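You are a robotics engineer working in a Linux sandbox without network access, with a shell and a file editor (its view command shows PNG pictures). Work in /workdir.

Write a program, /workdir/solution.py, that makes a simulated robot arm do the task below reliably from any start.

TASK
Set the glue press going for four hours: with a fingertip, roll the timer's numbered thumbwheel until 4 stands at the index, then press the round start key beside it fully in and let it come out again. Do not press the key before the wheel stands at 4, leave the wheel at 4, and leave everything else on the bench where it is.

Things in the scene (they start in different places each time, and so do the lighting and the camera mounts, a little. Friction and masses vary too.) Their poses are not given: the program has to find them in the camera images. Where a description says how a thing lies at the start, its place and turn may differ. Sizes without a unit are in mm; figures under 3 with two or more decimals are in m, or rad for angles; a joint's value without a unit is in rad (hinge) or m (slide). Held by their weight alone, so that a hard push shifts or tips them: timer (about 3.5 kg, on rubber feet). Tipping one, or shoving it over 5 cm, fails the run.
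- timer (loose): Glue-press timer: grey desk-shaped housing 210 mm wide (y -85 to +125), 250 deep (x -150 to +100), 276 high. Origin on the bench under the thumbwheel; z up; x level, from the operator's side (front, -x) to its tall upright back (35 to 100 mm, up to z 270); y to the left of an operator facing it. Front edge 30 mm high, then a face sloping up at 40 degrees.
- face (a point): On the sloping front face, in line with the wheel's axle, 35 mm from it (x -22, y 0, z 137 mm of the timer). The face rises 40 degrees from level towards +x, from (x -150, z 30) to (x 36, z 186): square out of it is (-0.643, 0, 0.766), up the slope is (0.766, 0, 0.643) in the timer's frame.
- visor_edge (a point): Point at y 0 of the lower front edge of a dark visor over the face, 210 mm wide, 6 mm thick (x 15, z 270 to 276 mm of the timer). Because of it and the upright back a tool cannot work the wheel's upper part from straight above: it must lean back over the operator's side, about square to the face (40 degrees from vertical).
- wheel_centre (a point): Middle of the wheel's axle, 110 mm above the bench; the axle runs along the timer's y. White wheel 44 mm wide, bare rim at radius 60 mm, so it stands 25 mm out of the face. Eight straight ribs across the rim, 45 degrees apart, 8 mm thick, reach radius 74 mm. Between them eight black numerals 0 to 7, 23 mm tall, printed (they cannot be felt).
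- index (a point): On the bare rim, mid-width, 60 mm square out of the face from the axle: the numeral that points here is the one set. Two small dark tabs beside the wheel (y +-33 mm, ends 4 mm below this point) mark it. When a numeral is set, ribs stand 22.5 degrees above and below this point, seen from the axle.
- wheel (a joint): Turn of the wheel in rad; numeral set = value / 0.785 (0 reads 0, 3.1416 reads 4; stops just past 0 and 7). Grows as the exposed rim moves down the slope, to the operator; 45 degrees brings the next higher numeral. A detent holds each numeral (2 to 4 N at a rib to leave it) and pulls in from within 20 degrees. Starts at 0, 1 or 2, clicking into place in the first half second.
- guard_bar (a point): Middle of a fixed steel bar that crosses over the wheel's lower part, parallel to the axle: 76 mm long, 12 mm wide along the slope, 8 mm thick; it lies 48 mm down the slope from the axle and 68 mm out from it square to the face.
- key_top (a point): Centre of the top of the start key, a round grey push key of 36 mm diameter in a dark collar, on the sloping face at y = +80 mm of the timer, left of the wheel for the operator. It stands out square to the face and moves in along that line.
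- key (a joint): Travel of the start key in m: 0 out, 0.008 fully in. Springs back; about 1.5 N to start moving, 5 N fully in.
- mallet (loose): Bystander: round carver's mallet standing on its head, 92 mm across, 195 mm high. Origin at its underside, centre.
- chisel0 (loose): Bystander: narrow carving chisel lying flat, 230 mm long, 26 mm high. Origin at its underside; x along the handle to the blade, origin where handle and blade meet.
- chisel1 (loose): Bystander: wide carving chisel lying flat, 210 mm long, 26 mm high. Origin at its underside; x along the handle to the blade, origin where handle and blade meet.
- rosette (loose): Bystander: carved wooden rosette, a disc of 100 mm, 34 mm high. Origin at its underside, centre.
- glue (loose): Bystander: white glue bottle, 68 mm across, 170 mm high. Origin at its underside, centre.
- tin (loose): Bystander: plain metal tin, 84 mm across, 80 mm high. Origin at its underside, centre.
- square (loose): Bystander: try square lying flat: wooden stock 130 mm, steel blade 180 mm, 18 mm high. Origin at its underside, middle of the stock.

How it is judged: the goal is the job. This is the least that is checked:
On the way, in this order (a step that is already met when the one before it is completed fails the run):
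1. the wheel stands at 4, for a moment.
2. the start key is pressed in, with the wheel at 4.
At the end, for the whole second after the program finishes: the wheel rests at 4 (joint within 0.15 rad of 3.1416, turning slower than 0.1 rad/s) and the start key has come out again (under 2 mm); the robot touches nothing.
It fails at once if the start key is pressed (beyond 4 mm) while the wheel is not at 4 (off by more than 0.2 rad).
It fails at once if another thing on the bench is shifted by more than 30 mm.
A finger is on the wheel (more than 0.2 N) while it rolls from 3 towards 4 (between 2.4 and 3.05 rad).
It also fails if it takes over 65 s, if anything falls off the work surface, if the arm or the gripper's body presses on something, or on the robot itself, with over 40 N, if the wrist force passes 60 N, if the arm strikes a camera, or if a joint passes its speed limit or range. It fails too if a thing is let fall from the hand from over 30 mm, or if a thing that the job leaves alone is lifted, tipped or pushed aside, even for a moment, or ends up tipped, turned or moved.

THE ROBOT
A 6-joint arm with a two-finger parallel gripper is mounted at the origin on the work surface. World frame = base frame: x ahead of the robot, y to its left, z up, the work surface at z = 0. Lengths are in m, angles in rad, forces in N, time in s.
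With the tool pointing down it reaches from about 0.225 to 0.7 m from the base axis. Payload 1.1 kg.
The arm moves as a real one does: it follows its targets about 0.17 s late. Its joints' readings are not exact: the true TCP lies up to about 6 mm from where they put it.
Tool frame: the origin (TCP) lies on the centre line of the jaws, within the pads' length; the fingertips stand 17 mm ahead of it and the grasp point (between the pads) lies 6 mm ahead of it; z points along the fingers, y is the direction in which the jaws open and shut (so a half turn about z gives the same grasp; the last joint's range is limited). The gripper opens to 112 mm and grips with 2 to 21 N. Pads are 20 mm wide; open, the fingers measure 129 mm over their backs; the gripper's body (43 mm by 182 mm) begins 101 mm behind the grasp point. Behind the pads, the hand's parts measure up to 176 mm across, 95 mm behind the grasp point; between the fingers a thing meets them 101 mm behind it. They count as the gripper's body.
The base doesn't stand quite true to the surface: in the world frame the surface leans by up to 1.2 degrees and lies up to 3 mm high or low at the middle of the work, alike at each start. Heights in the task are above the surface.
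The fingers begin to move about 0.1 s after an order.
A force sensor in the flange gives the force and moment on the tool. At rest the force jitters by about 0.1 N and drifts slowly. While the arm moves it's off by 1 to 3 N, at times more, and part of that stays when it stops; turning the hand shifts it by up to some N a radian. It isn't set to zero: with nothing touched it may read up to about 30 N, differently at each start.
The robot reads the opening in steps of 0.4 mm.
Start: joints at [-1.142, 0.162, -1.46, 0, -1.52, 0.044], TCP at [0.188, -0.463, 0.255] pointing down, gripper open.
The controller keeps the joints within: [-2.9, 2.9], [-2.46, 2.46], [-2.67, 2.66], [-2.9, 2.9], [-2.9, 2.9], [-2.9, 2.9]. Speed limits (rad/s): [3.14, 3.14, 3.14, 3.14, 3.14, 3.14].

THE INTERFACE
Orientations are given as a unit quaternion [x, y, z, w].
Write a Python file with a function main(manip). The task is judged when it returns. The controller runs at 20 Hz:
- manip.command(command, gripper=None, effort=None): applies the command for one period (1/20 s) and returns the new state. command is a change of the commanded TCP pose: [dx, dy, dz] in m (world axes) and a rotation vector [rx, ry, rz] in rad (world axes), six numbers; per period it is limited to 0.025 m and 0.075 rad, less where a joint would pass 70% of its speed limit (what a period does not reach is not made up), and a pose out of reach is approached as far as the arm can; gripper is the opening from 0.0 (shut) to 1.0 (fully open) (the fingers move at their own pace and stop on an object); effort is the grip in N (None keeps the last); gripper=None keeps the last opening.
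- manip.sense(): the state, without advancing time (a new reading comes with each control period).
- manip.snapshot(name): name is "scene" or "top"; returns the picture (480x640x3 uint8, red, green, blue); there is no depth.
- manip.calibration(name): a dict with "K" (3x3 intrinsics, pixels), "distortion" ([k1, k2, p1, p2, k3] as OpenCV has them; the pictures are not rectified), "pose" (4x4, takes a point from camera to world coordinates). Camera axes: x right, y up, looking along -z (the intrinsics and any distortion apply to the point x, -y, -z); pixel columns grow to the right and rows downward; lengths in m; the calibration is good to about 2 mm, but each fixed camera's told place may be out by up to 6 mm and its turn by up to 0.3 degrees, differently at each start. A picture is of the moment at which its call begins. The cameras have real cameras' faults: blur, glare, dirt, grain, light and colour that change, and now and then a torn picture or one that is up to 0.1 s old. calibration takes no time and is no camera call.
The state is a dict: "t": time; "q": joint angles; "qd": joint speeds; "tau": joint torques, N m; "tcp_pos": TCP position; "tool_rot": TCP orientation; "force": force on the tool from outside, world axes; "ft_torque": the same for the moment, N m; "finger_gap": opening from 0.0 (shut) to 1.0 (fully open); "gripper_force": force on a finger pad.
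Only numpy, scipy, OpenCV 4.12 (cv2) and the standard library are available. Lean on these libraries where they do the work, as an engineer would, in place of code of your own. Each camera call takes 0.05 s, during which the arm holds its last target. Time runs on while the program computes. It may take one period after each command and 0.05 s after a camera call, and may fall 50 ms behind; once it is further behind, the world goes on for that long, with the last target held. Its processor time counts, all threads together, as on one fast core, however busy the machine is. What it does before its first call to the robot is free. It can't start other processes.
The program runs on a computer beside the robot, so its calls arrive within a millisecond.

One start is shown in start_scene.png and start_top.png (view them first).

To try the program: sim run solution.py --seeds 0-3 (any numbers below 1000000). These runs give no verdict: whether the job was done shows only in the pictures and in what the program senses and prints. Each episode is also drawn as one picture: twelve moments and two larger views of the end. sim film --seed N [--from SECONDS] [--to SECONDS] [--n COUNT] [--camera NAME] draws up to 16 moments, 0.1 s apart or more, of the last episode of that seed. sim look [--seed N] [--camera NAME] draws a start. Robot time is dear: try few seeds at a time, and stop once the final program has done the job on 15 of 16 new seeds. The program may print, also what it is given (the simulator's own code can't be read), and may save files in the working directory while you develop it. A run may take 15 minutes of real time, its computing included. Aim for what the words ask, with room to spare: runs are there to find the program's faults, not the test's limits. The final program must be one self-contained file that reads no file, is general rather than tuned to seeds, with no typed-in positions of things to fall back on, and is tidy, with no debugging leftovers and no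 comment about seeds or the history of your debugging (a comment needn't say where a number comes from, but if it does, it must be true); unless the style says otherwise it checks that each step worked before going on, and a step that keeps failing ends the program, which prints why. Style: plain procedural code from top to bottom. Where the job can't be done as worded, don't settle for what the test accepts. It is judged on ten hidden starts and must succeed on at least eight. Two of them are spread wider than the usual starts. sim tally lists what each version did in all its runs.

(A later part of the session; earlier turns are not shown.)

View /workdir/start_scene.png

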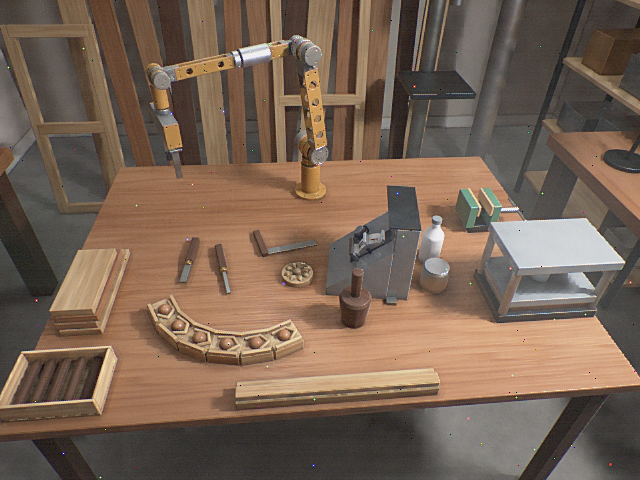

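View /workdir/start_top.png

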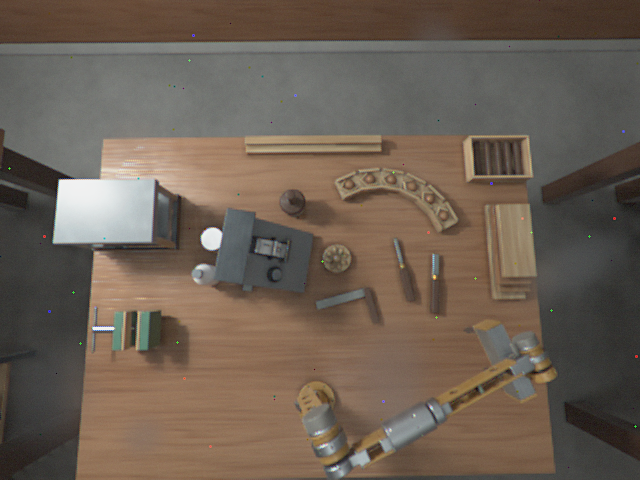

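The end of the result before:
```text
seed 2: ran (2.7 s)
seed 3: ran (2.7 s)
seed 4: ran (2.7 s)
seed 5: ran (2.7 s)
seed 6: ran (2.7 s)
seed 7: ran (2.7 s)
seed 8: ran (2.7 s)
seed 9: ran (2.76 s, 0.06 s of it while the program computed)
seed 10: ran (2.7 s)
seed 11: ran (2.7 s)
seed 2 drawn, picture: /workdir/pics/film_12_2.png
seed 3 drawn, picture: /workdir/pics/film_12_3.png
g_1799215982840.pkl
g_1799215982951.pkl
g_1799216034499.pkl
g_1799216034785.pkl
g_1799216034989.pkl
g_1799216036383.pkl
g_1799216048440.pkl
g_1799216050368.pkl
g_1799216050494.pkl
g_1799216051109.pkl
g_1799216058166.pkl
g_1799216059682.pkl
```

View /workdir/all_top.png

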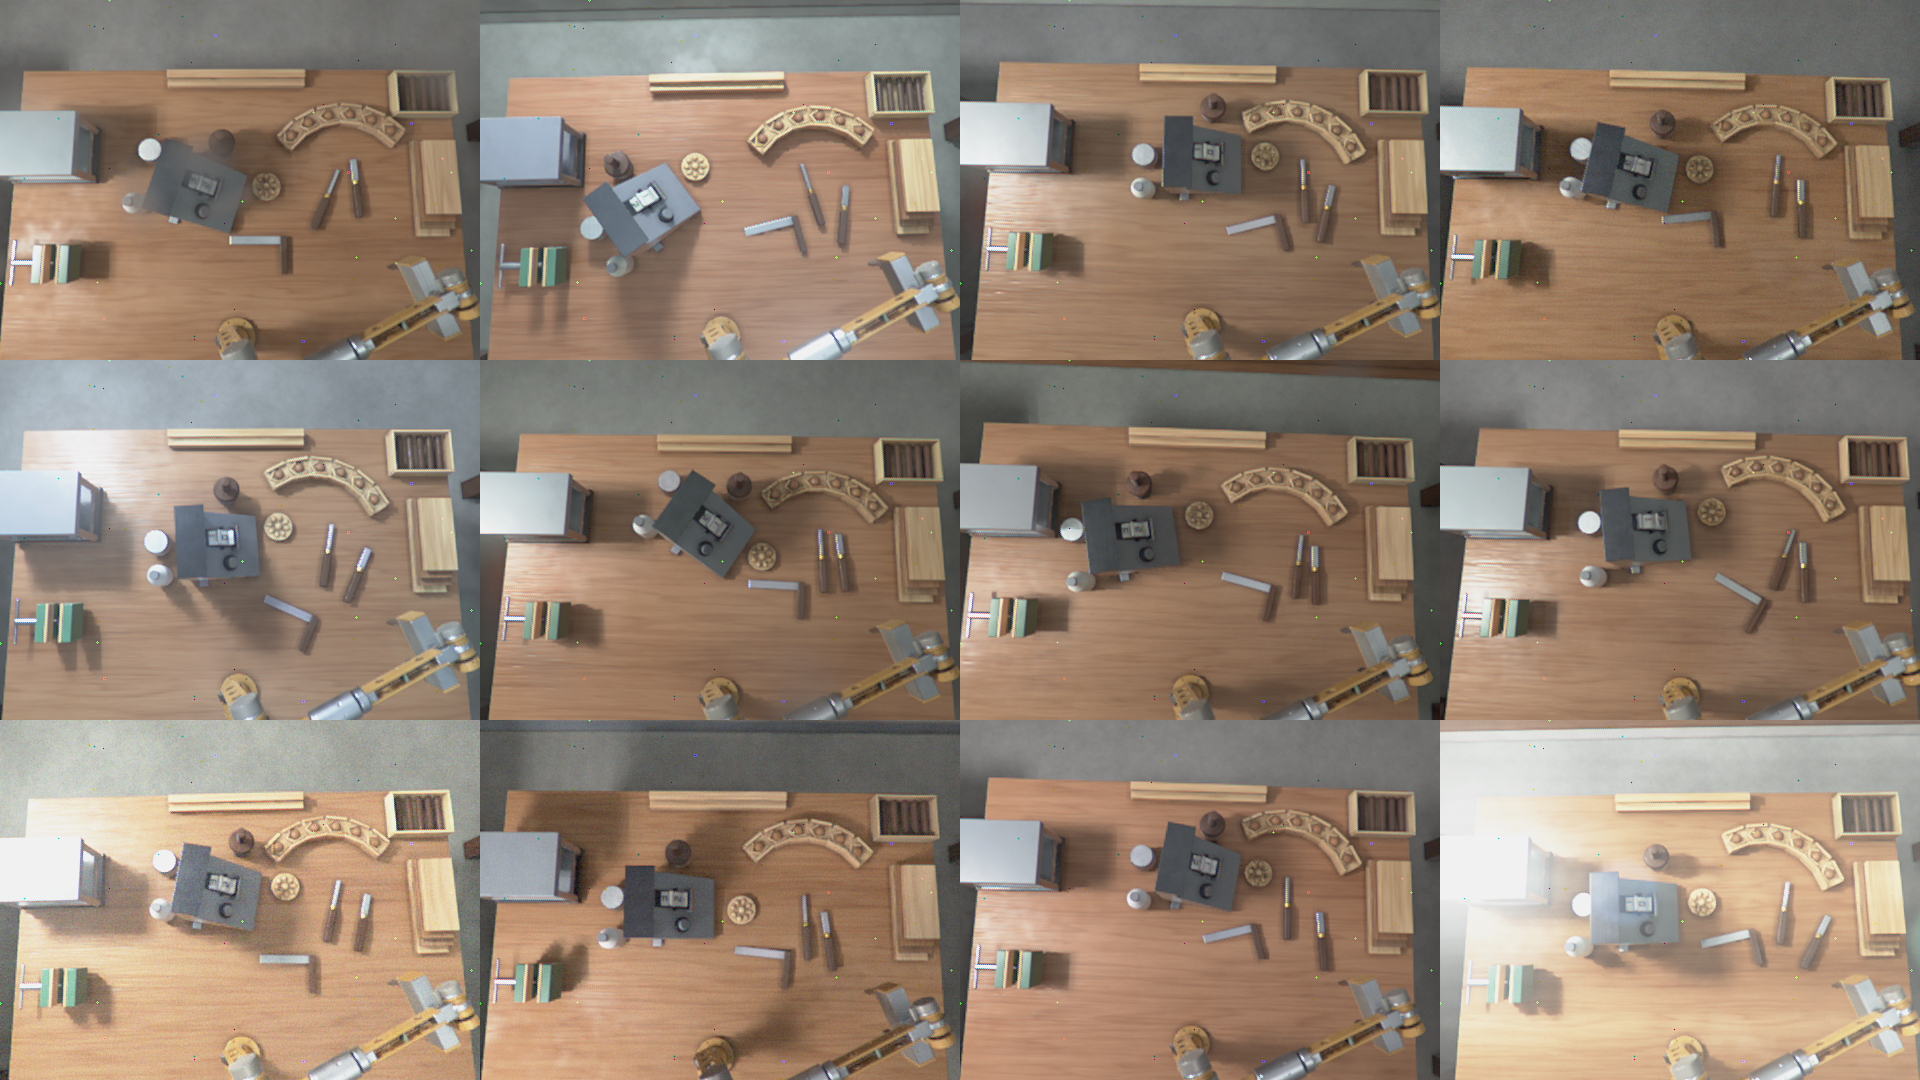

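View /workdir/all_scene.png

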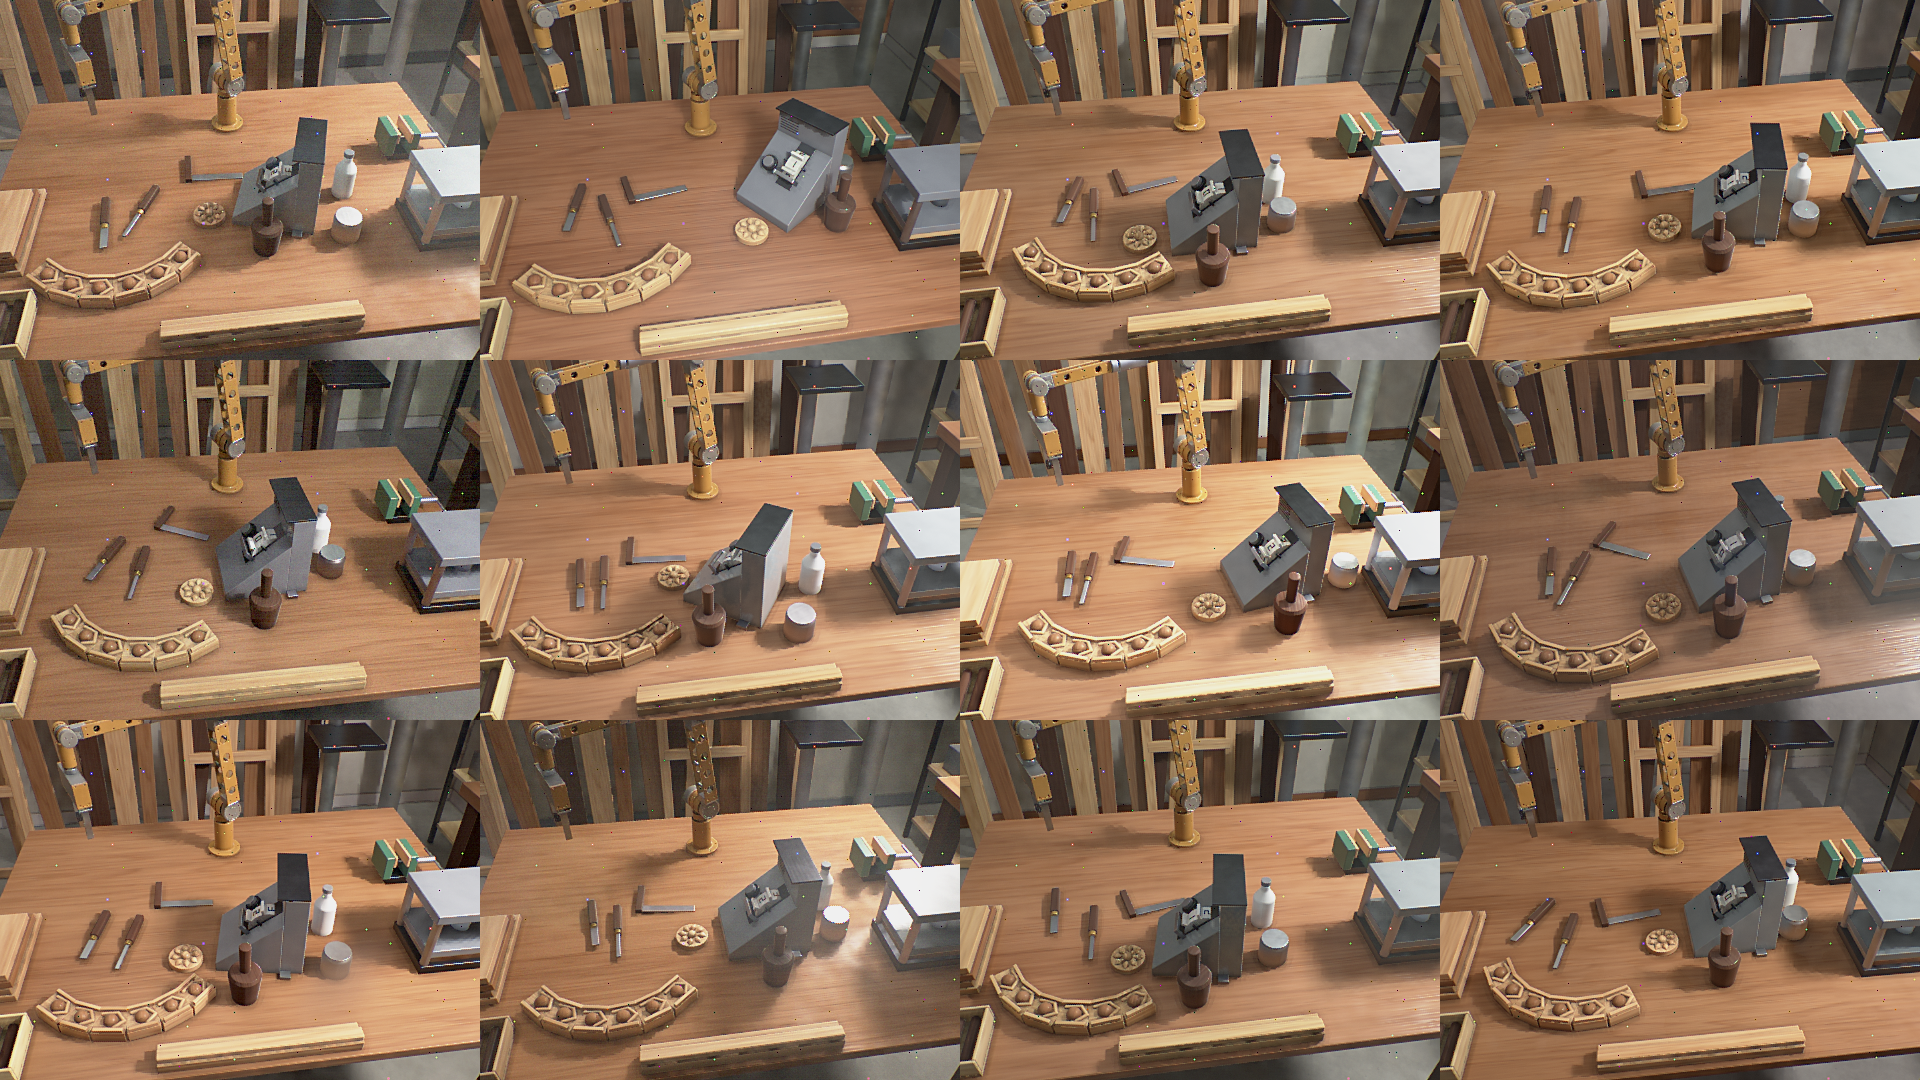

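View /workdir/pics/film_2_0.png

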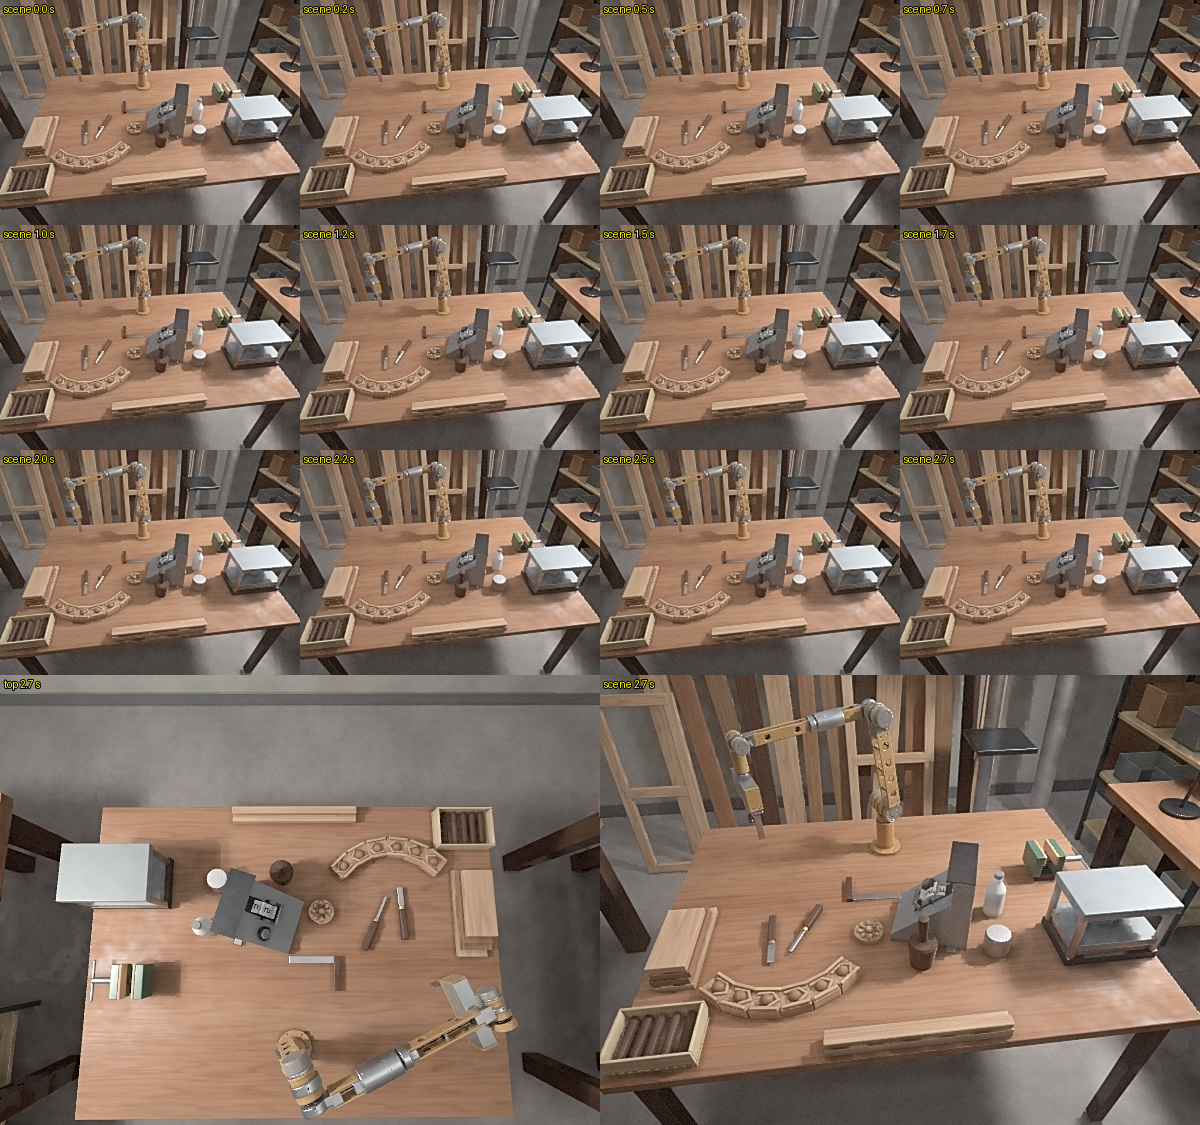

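```bash
cd /workdir; cat > vis.py <<'E'
import cv2
import numpy as np
from scipy.ndimage import map_coordinates
from scipy.optimize import least_squares
from scipy.spatial.transform import Rotation

CAMERAS = ("top", "scene")
SLOPE = np.radians(40)
# Face frame (s, y, n): origin on the wheel's axle, s up the slope, y along the axle, n out of the face.
AXLE = np.array([0, 0, 0.110])
FACE_AXES = Rotation.from_euler("y", -SLOPE).as_matrix()
FACE_N = 0.035
SIDES = (-0.085, 0.125)
# Convex side profiles (x, z) of the housing, anticlockwise: desk, upright back, visor.
PROFILES = [np.array(p) / 1000 for p in (
    [(-150, 0), (36, 0), (36, 186), (-150, 30)],
    [(35, 0), (100, 0), (100, 270), (35, 270)],
    [(15, 270), (100, 270), (100, 276), (15, 276)])]


def on_timer(face_points):
    return np.asarray(face_points) @ FACE_AXES.T + AXLE


def project(cal, points):
    """Pixels (column, row) of world points."""
    p = (points - cal["pose"][:3, 3]) @ cal["pose"][:3, :3]
    x, y = -p[..., 0] / p[..., 2], p[..., 1] / p[..., 2]
    k1, k2, _, _, k3 = cal["distortion"]
    r2 = x * x + y * y
    gain = 1 + r2 * (k1 + r2 * (k2 + r2 * k3))
    K = cal["K"]
    return np.stack([K[0, 0] * gain * x + K[0, 2], K[1, 1] * gain * y + K[1, 2]], -1)


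def sample(image, pixels):
    return map_coordinates(image, [pixels[..., 1], pixels[..., 0]], order=1, mode="nearest")


def to_world(pose, points):
    """pose: x, y, z, then yaw, pitch, roll of the timer."""
    return points @ Rotation.from_euler("ZYX", pose[3:6]).as_matrix().T + pose[:3]


def search_timer(cals, images):
    """Rough pose: where the housing is grey amid the wood, with a light wheel and a dark key."""
    housing = np.vstack([
        on_timer([(s, y, FACE_N) for s in (-0.15, -0.10, 0.02) for y in (-0.07, 0.04, 0.11)]),
        [(x, y, 0.276) for x in (0.027, 0.088) for y in (-0.073, 0.02, 0.113)]])
    around = np.array([(-0.172, y, 0.02) for y in (-0.07, -0.02, 0.06, 0.11)]
                      + [(x, y, 0.03 + (x + 0.15) * np.tan(SLOPE)) for x in (-0.14, -0.09, -0.04) for y in (-0.107, 0.147)]
                      + [(x, y, 0.276) for x in (0.04, 0.08) for y in (-0.107, 0.147)]
                      + [(0.122, y, 0.276) for y in (-0.06, 0.02, 0.1)])
    wheel = on_timer([(s, y, 0.06) for s in (-0.02, 0.01, 0.04) for y in (-0.012, 0.012)])
    points = np.vstack([housing, around, wheel])
    maps = {}
    for name in CAMERAS:
        rgb = cv2.GaussianBlur(images[name], (0, 0), 1.5)
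        wood = np.clip((rgb[..., 0] - rgb[..., 2]) / (rgb[..., 0] + 10) / 0.2, 0, 1)
        grey = np.log(rgb.mean(-1) + 10)
        maps[name] = wood, grey
    def score(poses):
        c, s = np.cos(poses[:, 2:]), np.sin(poses[:, 2:])
        world = np.stack([poses[:, :1] + c * points[:, 0] - s * points[:, 1],
                          poses[:, 1:2] + s * points[:, 0] + c * points[:, 1],
                          np.broadcast_to(points[:, 2], (len(poses), len(points)))], -1)
        total = 0
        a, b = len(housing), len(housing) + len(around)
        for name in CAMERAS:
            px = np.clip(np.rint(project(cals[name], world)), 0, (639, 479)).astype(int)
            wood, grey = (m[px[..., 1], px[..., 0]] for m in maps[name])
            total = total - wood[:, :a].mean(1) - 0.3 * wood[:, b:].mean(1)
            if name == "top":
                total = total + wood[:, a:b].mean(1) + np.clip(grey[:, b:].mean(1) - grey[:, :a].mean(1), -0.4, 0.4)
        return total
    def grid(*axes):
        return np.stack(np.meshgrid(*axes), -1).reshape(-1, 3)
    poses = grid(np.arange(0.15, 0.8, 0.025), np.arange(-0.5, 0.55, 0.025), np.radians(np.arange(0, 360, 15)))
    best = poses[np.argsort(-score(poses))[:12]]
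    steps = np.linspace(-1, 1, 7)
    poses = (best[:, None] + grid(steps * 0.018, steps * 0.018, steps * 0.16)).reshape(-1, 3)
    x, y, yaw = poses[np.argmax(score(poses))]
    return np.array([x, y, 0, yaw, 0, 0])


def housing_edges(eye):
    """Points on the housing's edges that are seen from eye (timer frame), with the edges' directions."""
    lines = []
    for y in SIDES:
        for (x0, z0), (x1, z1) in [((-150, 0), (-150, 30)), ((-150, 30), (35, 185)), ((35, 186), (35, 270)),
                                   ((15, 276), (100, 276)), ((100, 270), (100, 0))]:
            lines.append(((x0 / 1000, y, z0 / 1000), (x1 / 1000, y, z1 / 1000)))
    for x, z in [(-0.15, 0.03), (0.015, 0.276), (0.1, 0.276)]:
        lines.append(((x, SIDES[0], z), (x, SIDES[1], z)))
    points, directions = [], []
    for a, b in np.array(lines):
        length = np.linalg.norm(b - a)
        for d in np.arange(0.009, length - 0.008, 0.006):
            points.append(a + (b - a) * d / length)
            directions.append((b - a) / length)
    points, directions = np.array(points), np.array(directions)
    rays = (eye - points) / np.linalg.norm(eye - points, axis=1, keepdims=True)
    along = points[:, None] + rays[:, None] * np.arange(0.003, 0.35, 0.004)[:, None]
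    hidden = np.zeros(len(points), bool)
    for profile in PROFILES:
        inside = (along[..., 1] > SIDES[0]) & (along[..., 1] < SIDES[1])
        for a, b in zip(profile, np.roll(profile, -1, 0)):
            inside &= (b[0] - a[0]) * (along[..., 2] - a[1]) > (b[1] - a[1]) * (along[..., 0] - a[0])
        hidden |= inside.any(1)
    return points[~hidden], directions[~hidden]


def fit_timer(cals, images, pose):
    """Fit the housing's edges in both pictures; each camera's pixels may be shifted, as its mount is not exact."""
    params = np.r_[pose, np.zeros(4)]
    edges = {}
    for name in CAMERAS:
        eye = Rotation.from_euler("ZYX", pose[3:]).inv().apply(cals[name]["pose"][:3, 3] - pose[:3])
        edges[name] = housing_edges(eye)
    def pixels(p, name, points):
        i = 6 + 2 * CAMERAS.index(name)
        return project(cals[name], to_world(p, points)) + p[i:i + 2]
    smooth = {name: cv2.split(cv2.GaussianBlur(np.log(images[name] + 20), (0, 0), 0.7)) for name in CAMERAS}
    for reach in (6, 4, 2.5, 2):
        found = {}
        offsets = np.arange(-reach - 0.5, reach + 0.6, 0.25)
        for name in CAMERAS:
            points, directions = edges[name]
            px = pixels(params, name, points)
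            tangent = pixels(params, name, points + 0.001 * directions) - px
            normal = tangent[:, ::-1] * (1, -1) / np.linalg.norm(tangent, axis=1, keepdims=True)
            cuts = np.stack([sample(c, px[:, None] + normal[:, None] * offsets[:, None]) for c in smooth[name]], -1)
            step = np.linalg.norm(cuts[:, 4:] - cuts[:, :-4], axis=-1)
            peak = step.argmax(1)
            good = (step.max(1) > 0.05) & (peak > 0) & (peak < step.shape[1] - 1)
            found[name] = points[good], normal[good], (px + normal * offsets[2:-2][peak, None])[good]
        def misses(p):
            return np.concatenate([((pixels(p, name, pts) - seen) * normal).sum(1) for name, (pts, normal, seen) in found.items()])
        def residuals(p):
            m = misses(p)
            scale = reach / 4
            return np.r_[np.sign(m) * scale * np.sqrt(np.log1p((m / scale) ** 2)) / 1.5, p[2] / 0.005, p[4:6] / 0.012, p[6:] / 1.5]
        params = least_squares(residuals, params, x_scale=[.003] * 3 + [.02] * 3 + [1] * 4, max_nfev=15).x
    agreement = (np.abs(misses(params)) < 1).sum() / sum(len(e[0]) for e in edges.values())
    return params[:6], dict(zip(CAMERAS, params[6:].reshape(2, 2))), agreement
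E
cat > t1.py <<'E'
from vis import *
import glob,pickle,time
T=[];out=[]
for f in sorted(glob.glob('data/g_*.pkl')):
    cal,ims,s=pickle.load(open(f,'rb'))
    im={n:np.median(ims[n][:5],0).astype(np.float32) for n in ims}
    t=time.process_time();p0=search_timer(cal,im);t1=time.process_time();p,sh,ag=fit_timer(cal,im,p0)
    print(np.round(p0[[0,1,3]],3),np.round(p[:3]*1000,1),np.round(np.degrees(p[3:]),1),np.round(list(sh.values()),1).ravel(),round(ag,2),round(t1-t,2),round(time.process_time()-t1,2))
    out.append((f,p,sh))
    for n in CAMERAS:
        eye = Rotation.from_euler("ZYX", p[3:]).inv().apply(cal[n]["pose"][:3, 3] - p[:3])
        px=project(cal[n],to_world(p,housing_edges(eye)[0]))+sh[n]
        c=px.mean(0).astype(int)-80
        z=cv2.resize(im[n][c[1]:c[1]+160,c[0]:c[0]+160,::-1].astype(np.uint8),None,fx=2,fy=2,interpolation=cv2.INTER_CUBIC)
        for q in px: z[tuple(np.clip(np.rint((q-c+.5)*2-.5).astype(int)[::-1],0,319))]=(0,255,0)
        T.append(z)
pickle.dump(out,open('fits.pkl','wb'))
cv2.imwrite('z.png',np.vstack([np.hstack(T[i:i+6]) for i in range(0,24,6)]))
E
OMP_NUM_THREADS=1 python3 t1.py
```

View /workdir/z.png

```text
[0.507 0.125 1.256] [504.7 131.2   3.3] [72.5 -0.5 -0.5] [-0.  -2.1  0.2 -2.1] 0.84 2.22 0.13
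[0.443 0.263 2.196] [438.2 265.4  -1.3] [126.7   0.3  -0.4] [-1.1  0.2 -1.1  1.6] 0.83 0.34 0.13
[0.588 0.019 1.571] [ 5.842e+02  2.150e+01 -5.000e-01] [90.4 -0.1 -0.6] [ 0.2 -0.4  0.6  0.2] 0.89 0.36 0.15
[0.563 0.156 1.362] [562.6 157.3   0.8] [79.5 -0.5 -0.6] [ 0.6 -1.6  0.7 -0.5] 0.85 0.3 0.08
[0.513 0.075 1.624] [509.3  76.6  -0.6] [93.  -0.1 -0.6] [-0.6 -0.7 -0.5 -0.8] 0.8 0.5 0.1
[0.581 0.05  0.994] [581.6  54.   -0. ] [56.9 -0.7 -0.2] [ 0.1 -0.9  0.5 -1.5] 0.89 0.29 0.09
[0.538 0.213 1.731] [533.1 215.4  -3.2] [ 1.005e+02  1.000e-01 -8.000e-01] [ 0.2 -0.5  0.7  1.3] 0.82 0.23 0.11
[0.562 0.138 1.677] [5.603e+02 1.397e+02 4.000e-01] [97.7 -0.1 -0.8] [ 0.8 -0.9  1.1 -1.1] 0.82 0.24 0.14
[0.581 0.075 1.362] [5.748e+02 7.770e+01 5.000e-01] [79.1 -0.5 -0.5] [ 0.2 -1.4  0.5 -1.2] 0.79 0.39 0.11
[0.519 0.163 1.571] [522.2 159.3   0.7] [90.7  0.  -1.1] [ 0.5  0.  -0.2  0.2] 0.8 0.33 0.14
[0.612 0.006 1.411] [611.    3.5  -0.8] [80.7 -0.3 -0.6] [ 1.  -0.3  1.1 -0.1] 0.86 0.32 0.14
[0.5   0.169 1.624] [496.6 168.1   0.8] [92.3  0.  -0.4] [-0.8  0.8 -0.8  0.3] 0.8 0.32 0.19
```

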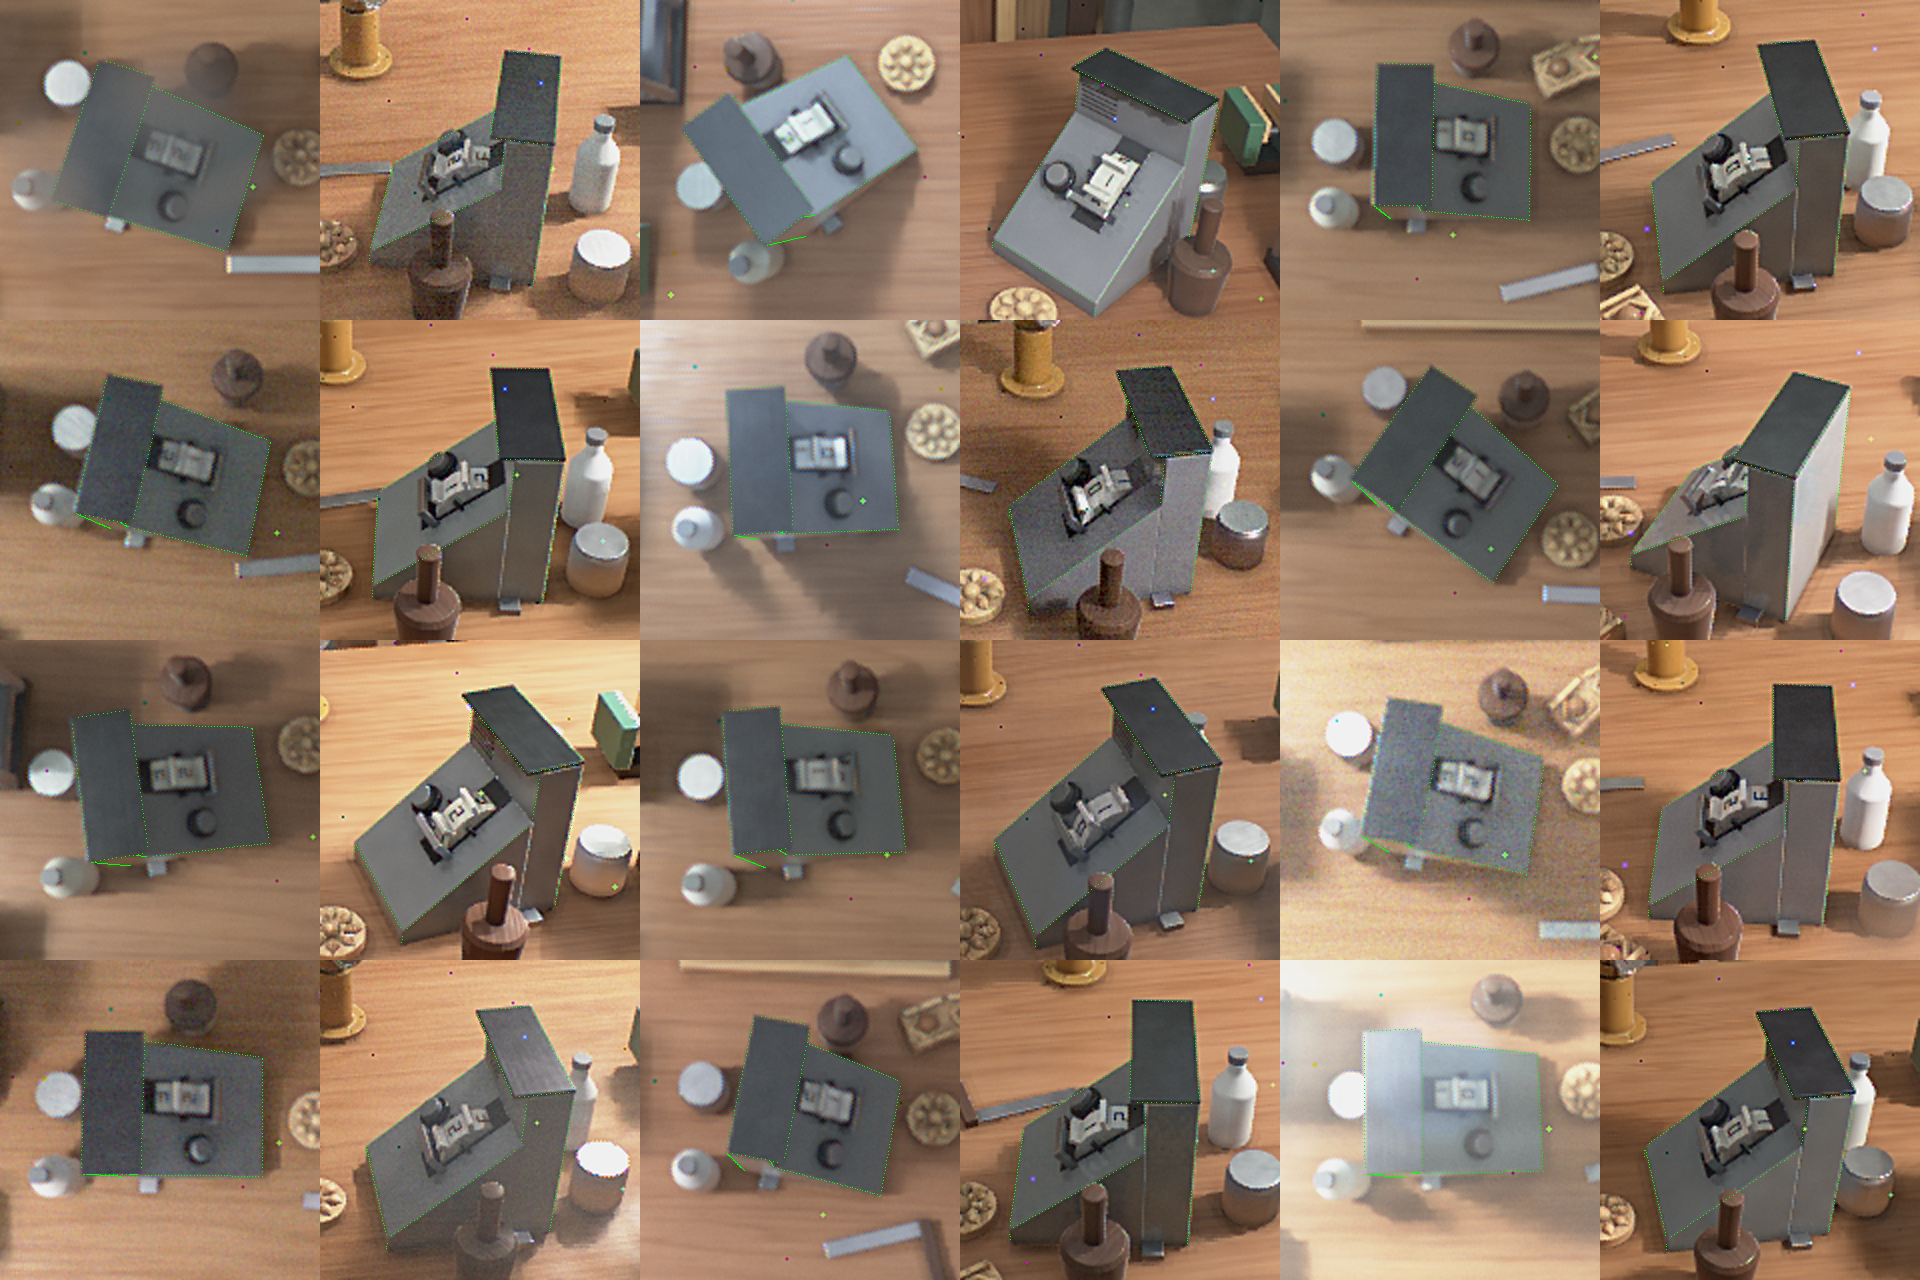

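```bash
cd /workdir; cat > t2.py <<'E'
from vis import *
import pickle
A,Y=np.meshgrid(np.radians(np.arange(90,-50,-.5)),np.arange(.03,-.03,-.0005),indexing='ij')
P=on_timer(np.stack([.06*np.sin(A),Y,.06*np.cos(A)],-1))
R={n:[] for n in CAMERAS};R['b']=[];R['c']=[]
for f,p,sh in pickle.load(open('fits.pkl','rb')):
    cal,ims,s=pickle.load(open(f,'rb'))
    for n,k,sl in (('top','top',slice(0,8)),('scene','scene',slice(0,8)),('top','b',slice(0,1)),('top','c',slice(7,8))):
        g=np.median(ims[n][sl],0).astype(np.float32).mean(-1)
        px=(project(cal[n],to_world(p,P))+sh[n]).astype(np.float32)
        z=cv2.remap(g,px[...,0],px[...,1],cv2.INTER_CUBIC)
        z=cv2.normalize(z,None,0,255,cv2.NORM_MINMAX); z[[90,180],:8]=255
        R[k].append(z)
cv2.imwrite('z.png',np.vstack([np.hstack(v) for v in R.values()]))
E
python3 t2.py
```

View /workdir/z.png

```text
[ WARN:0@2.569] global loadsave.cpp:1063 imwrite_ Unsupported depth image for selected encoder is fallbacked to CV_8U.
```

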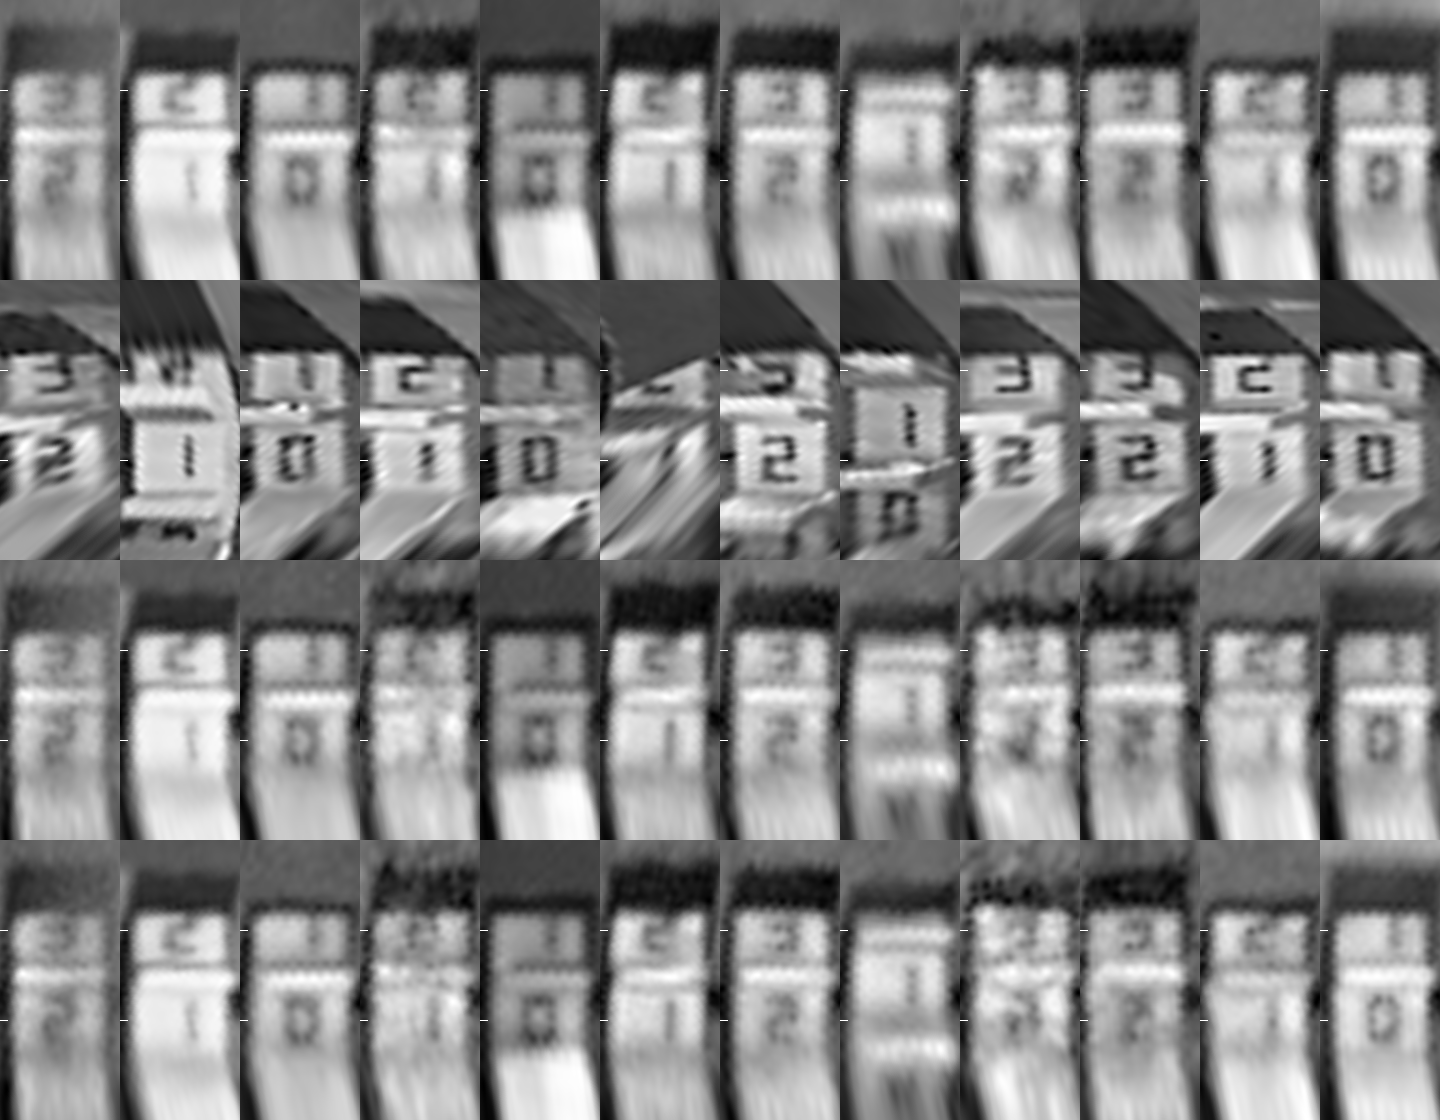

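```bash
cd /workdir; cat > t3.py <<'E'
from vis import *
import pickle
S,Y=np.meshgrid(np.arange(.08,-.08,-.0005),np.arange(.13,-.06,-.0005),indexing='ij')
D=pickle.load(open('fits.pkl','rb'))
rows=[]
for n,idx in (('top',range(12)),('scene',[1]),('scene',[2,4,6,7,9,11])):
  row=[]
  for h in (.035,.043,.051,.059):
    P=on_timer(np.stack([S,Y,S*0+h],-1));acc=[]
    for i in idx:
        f,p,sh=D[i]
        cal,ims,s=pickle.load(open(f,'rb'))
        g=np.median(ims[n],0).astype(np.float32).mean(-1)
        px=(project(cal[n],to_world(p,P))+sh[n]).astype(np.float32)
        z=cv2.remap(g,px[...,0],px[...,1],cv2.INTER_CUBIC); acc.append(z/np.median(z))
    z=cv2.cvtColor(np.clip(np.mean(acc,0)*130,0,255).astype(np.uint8),8)
    cv2.circle(z,(100,160),36,(0,255,0));z[::20,:6]=(0,0,255);z[:6,::20]=(0,0,255)
    row.append(z)
  rows.append(np.hstack(row))
cv2.imwrite('z.png',np.vstack(rows))
f,p,sh=D[1];cal,ims,s=pickle.load(open(f,'rb'))
cv2.imwrite('z2.png',cv2.resize(np.mean(ims['scene'],0).astype(np.uint8)[190:270,350:430,::-1],None,fx=10,fy=10,interpolation=cv2.INTER_CUBIC))
E
python3 t3.py
```

View /workdir/z.png

View /workdir/z2.png

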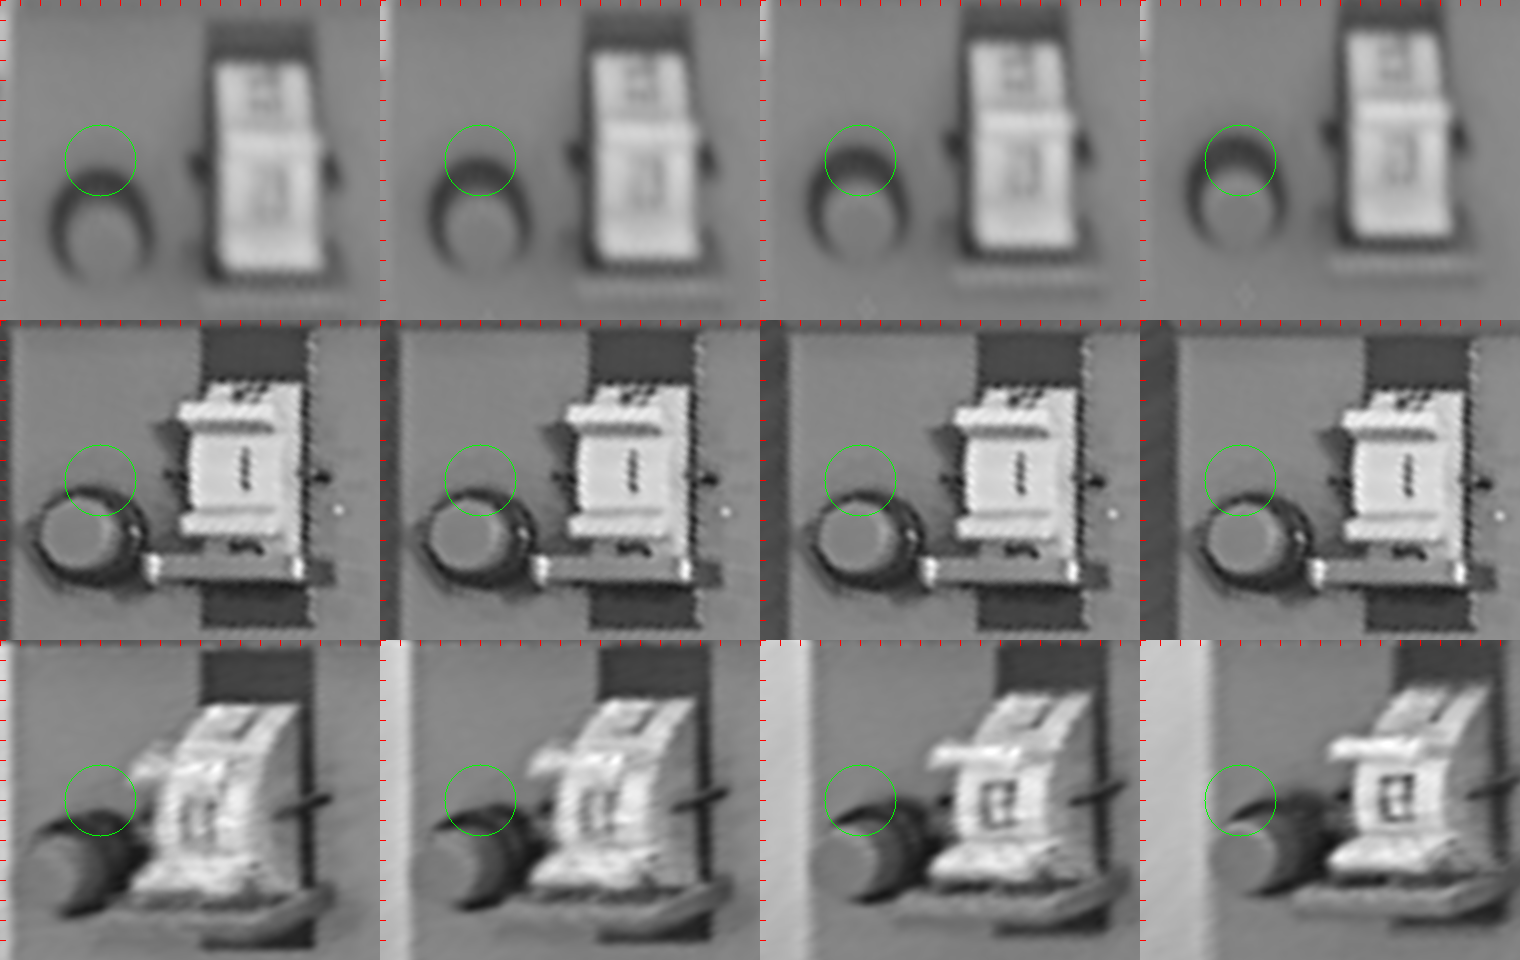

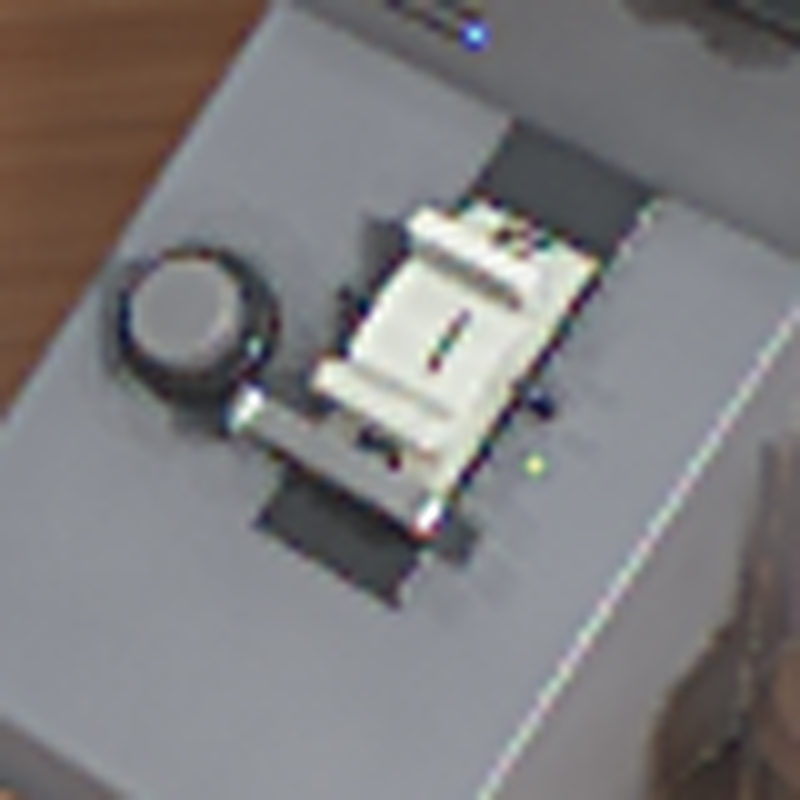

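```bash
cd /workdir; cat > rd.py <<'E'
from vis import *
from scipy.ndimage import gaussian_filter
RIM, RIB_TIP, RIB_HALF, WHEEL_HALF = 0.060, 0.074, 0.004, 0.022
SEGMENTS = ("abcdef", "bc", "abdeg", "abcdg", "bcfg", "acdfg", "acdefg", "abc")

def printed_rim(across, w=0.0053, h=0.010, t=0.0016):
    """Ink on the unrolled rim: a row per degree, a column per value of y in across."""
    bars = dict(a=(h, h, -w, w), g=(0, 0, -w, w), d=(-h, -h, -w, w), f=(0, h, w, w), e=(-h, 0, w, w), b=(0, h, -w, -w), c=(-h, 0, -w, -w))
    ink = np.zeros((360, len(across)))
    for numeral, names in enumerate(SEGMENTS):
        up = RIM * np.radians((np.arange(360) - 45 * numeral + 180) % 360 - 180)
        for u0, u1, y0, y1 in (bars[n] for n in names):
            rows = np.clip(0.5 + (t - np.maximum(u0 - up, up - u1)) / 0.001, 0, 1)
            cols = np.clip(0.5 + (t - np.maximum(y0 - across, across - y1)) / 0.001, 0, 1)
            ink = np.maximum(ink, np.outer(rows, cols))
    return ink

def wheel_scores(cal, image, pose, shift, blur=2.0, **kw):
    """How well the picture matches the wheel at each whole degree of its turn."""
    degrees, across = np.arange(-24, 53), np.arange(-15, 16) / 1000
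    a, y = np.meshgrid(np.radians(degrees), across, indexing="ij")
    rim = np.stack([RIM * np.sin(a), y, RIM * np.cos(a)], -1)
    eye = (Rotation.from_euler("ZYX", pose[3:]).inv().apply(cal["pose"][:3, 3] - pose[:3]) - AXLE) @ FACE_AXES
    ray = eye / np.linalg.norm(eye)
    facing = np.clip(ray[0] * np.sin(a) + ray[2] * np.cos(a), 0, 1)
    # visor
    ray_t, rim_t = FACE_AXES @ ray, on_timer(rim)
    hit = rim_t + ray_t * ((0.273 - rim_t[..., 2:]) / ray_t[2])
    open_view = ~((hit[..., 0] > 0.010) & (hit[..., 1] > SIDES[0] - 0.005) & (hit[..., 1] < SIDES[1] + 0.005))
    along = rim[..., None, :] + ray * np.arange(0.002, 0.05, 0.002)[:, None]
    on_wheel = (np.hypot(along[..., 0], along[..., 2]) < RIB_TIP) & (np.abs(along[..., 1]) < WHEEL_HALF)
    passed = np.degrees(np.arctan2(along[..., 0], along[..., 2]))
    passed = np.where(on_wheel, passed, np.degrees(a)[..., None])
    low, high = np.minimum(passed.min(-1), np.degrees(a)) - 4, np.maximum(passed.max(-1), np.degrees(a)) + 4
    turns = np.arange(-15, 330)
    clear = np.floor((low + np.arange(45)[:, None, None] - 22.5) / 45) == np.floor((high + np.arange(45)[:, None, None] - 22.5) / 45)
    weight = (facing * open_view * clear)[turns % 45]
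    ink = gaussian_filter(printed_rim(across, **kw), (blur * 1.2, blur), mode=("wrap", "constant"))
    templates = -ink[(degrees + turns[:, None]) % 360]
    def detail(x):
        return x - (x * weight).sum(-1, keepdims=True) / (weight.sum(-1, keepdims=True) + 1e-9)
    templates = detail(templates)
    templates /= np.sqrt((weight * templates ** 2).sum((1, 2), keepdims=True) + 1e-9)
    grey = np.log(image.mean(-1) + 10)
    scores = []
    for slide in np.arange(-3, 4) / 1000:
        seen = sample(grey, project(cal, to_world(pose, on_timer(rim + (0, slide, 0)))) + shift)
        seen = detail(seen)
        scores.append((weight * seen * templates).sum((1, 2)) / np.sqrt((weight * seen ** 2).sum((1, 2)) + 1e-9))
    return turns, np.array(scores), weight.sum((1,2)).mean()
E
cat > t4.py <<'E'
from rd import *
import pickle,time
truth=[2,1,0,1,0,1,2,.57,2,2,1,0]
for (f,p,sh),tr in zip(pickle.load(open('fits.pkl','rb')),truth):
    cal,ims,s=pickle.load(open(f,'rb'))
    o='%.2f'%tr;tot=0;t=time.process_time()
    def rep(sc,turns):
        b=sc.argmax();far=np.abs(turns-turns[b])>20
        return '%.2f %.2f (next %.2f @%.1f)'%(turns[b]/45,sc[b],sc[far].max(),turns[far][sc[far].argmax()]/45)
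    for n in CAMERAS:
        turns,sc,w=wheel_scores(cal[n],np.median(ims[n][:7],0),p,sh[n])
        o+=' | '+rep(sc.max(0),turns)+' sl %d w %4d'%(sc.max(1).argmax()-3,w);tot=tot+sc.max(0)
    print(o,'|',rep(tot/2,turns),round(time.process_time()-t,2))
E
python3 t4.py
```

```text
2.00 | 1.98 0.91 (next 0.77 @3.0) sl 0 w 1539 | 1.98 0.84 (next 0.75 @0.0) sl 2 w  928 | 1.98 0.87 (next 0.75 @3.0) 1.25
1.00 | 1.00 0.89 (next 0.70 @7.0) sl 0 w 1501 | 0.96 0.90 (next 0.80 @7.0) sl 1 w 1348 | 0.98 0.89 (next 0.74 @7.0) 1.03
0.00 | 0.00 0.91 (next 0.87 @6.0) sl -1 w 1392 | -0.04 0.83 (next 0.75 @6.0) sl 2 w 1115 | -0.02 0.86 (next 0.81 @6.0) 0.42
1.00 | 0.96 0.91 (next 0.77 @7.0) sl 0 w 1523 | 0.98 0.84 (next 0.65 @7.0) sl 2 w 1039 | 0.98 0.87 (next 0.71 @7.0) 1.72
0.00 | 0.00 0.81 (next 0.78 @6.0) sl 1 w 1451 | -0.02 0.89 (next 0.83 @6.0) sl 1 w 1135 | -0.02 0.85 (next 0.80 @6.0) 0.36
1.00 | 0.98 0.92 (next 0.77 @7.0) sl 0 w 1532 | 1.00 0.76 (next 0.73 @5.2) sl 1 w  619 | 1.00 0.83 (next 0.68 @7.0) 0.28
2.00 | 1.98 0.94 (next 0.82 @3.0) sl -1 w 1524 | 1.98 0.80 (next 0.65 @4.0) sl 1 w 1226 | 1.98 0.87 (next 0.72 @3.0) 0.3
0.57 | 0.62 0.89 (next 0.86 @6.6) sl -1 w 1479 | 0.60 0.90 (next 0.82 @6.6) sl 0 w 1223 | 0.60 0.89 (next 0.83 @6.6) 0.34
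2.00 | 1.96 0.92 (next 0.83 @2.9) sl -1 w 1485 | 2.00 0.88 (next 0.76 @3.0) sl 3 w 1002 | 2.00 0.89 (next 0.78 @3.0) 0.37
2.00 | 1.98 0.94 (next 0.82 @3.0) sl 3 w 1533 | 1.98 0.87 (next 0.72 @-0.0) sl 1 w 1147 | 1.98 0.90 (next 0.75 @3.0) 0.29
1.00 | 0.98 0.86 (next 0.71 @7.0) sl -1 w 1436 | 0.98 0.82 (next 0.68 @7.0) sl 2 w 1004 | 0.98 0.84 (next 0.69 @7.0) 0.32
0.00 | -0.02 0.89 (next 0.85 @6.0) sl -1 w 1527 | -0.04 0.86 (next 0.79 @6.0) sl 3 w 1156 | -0.02 0.87 (next 0.82 @6.0) 0.27
```

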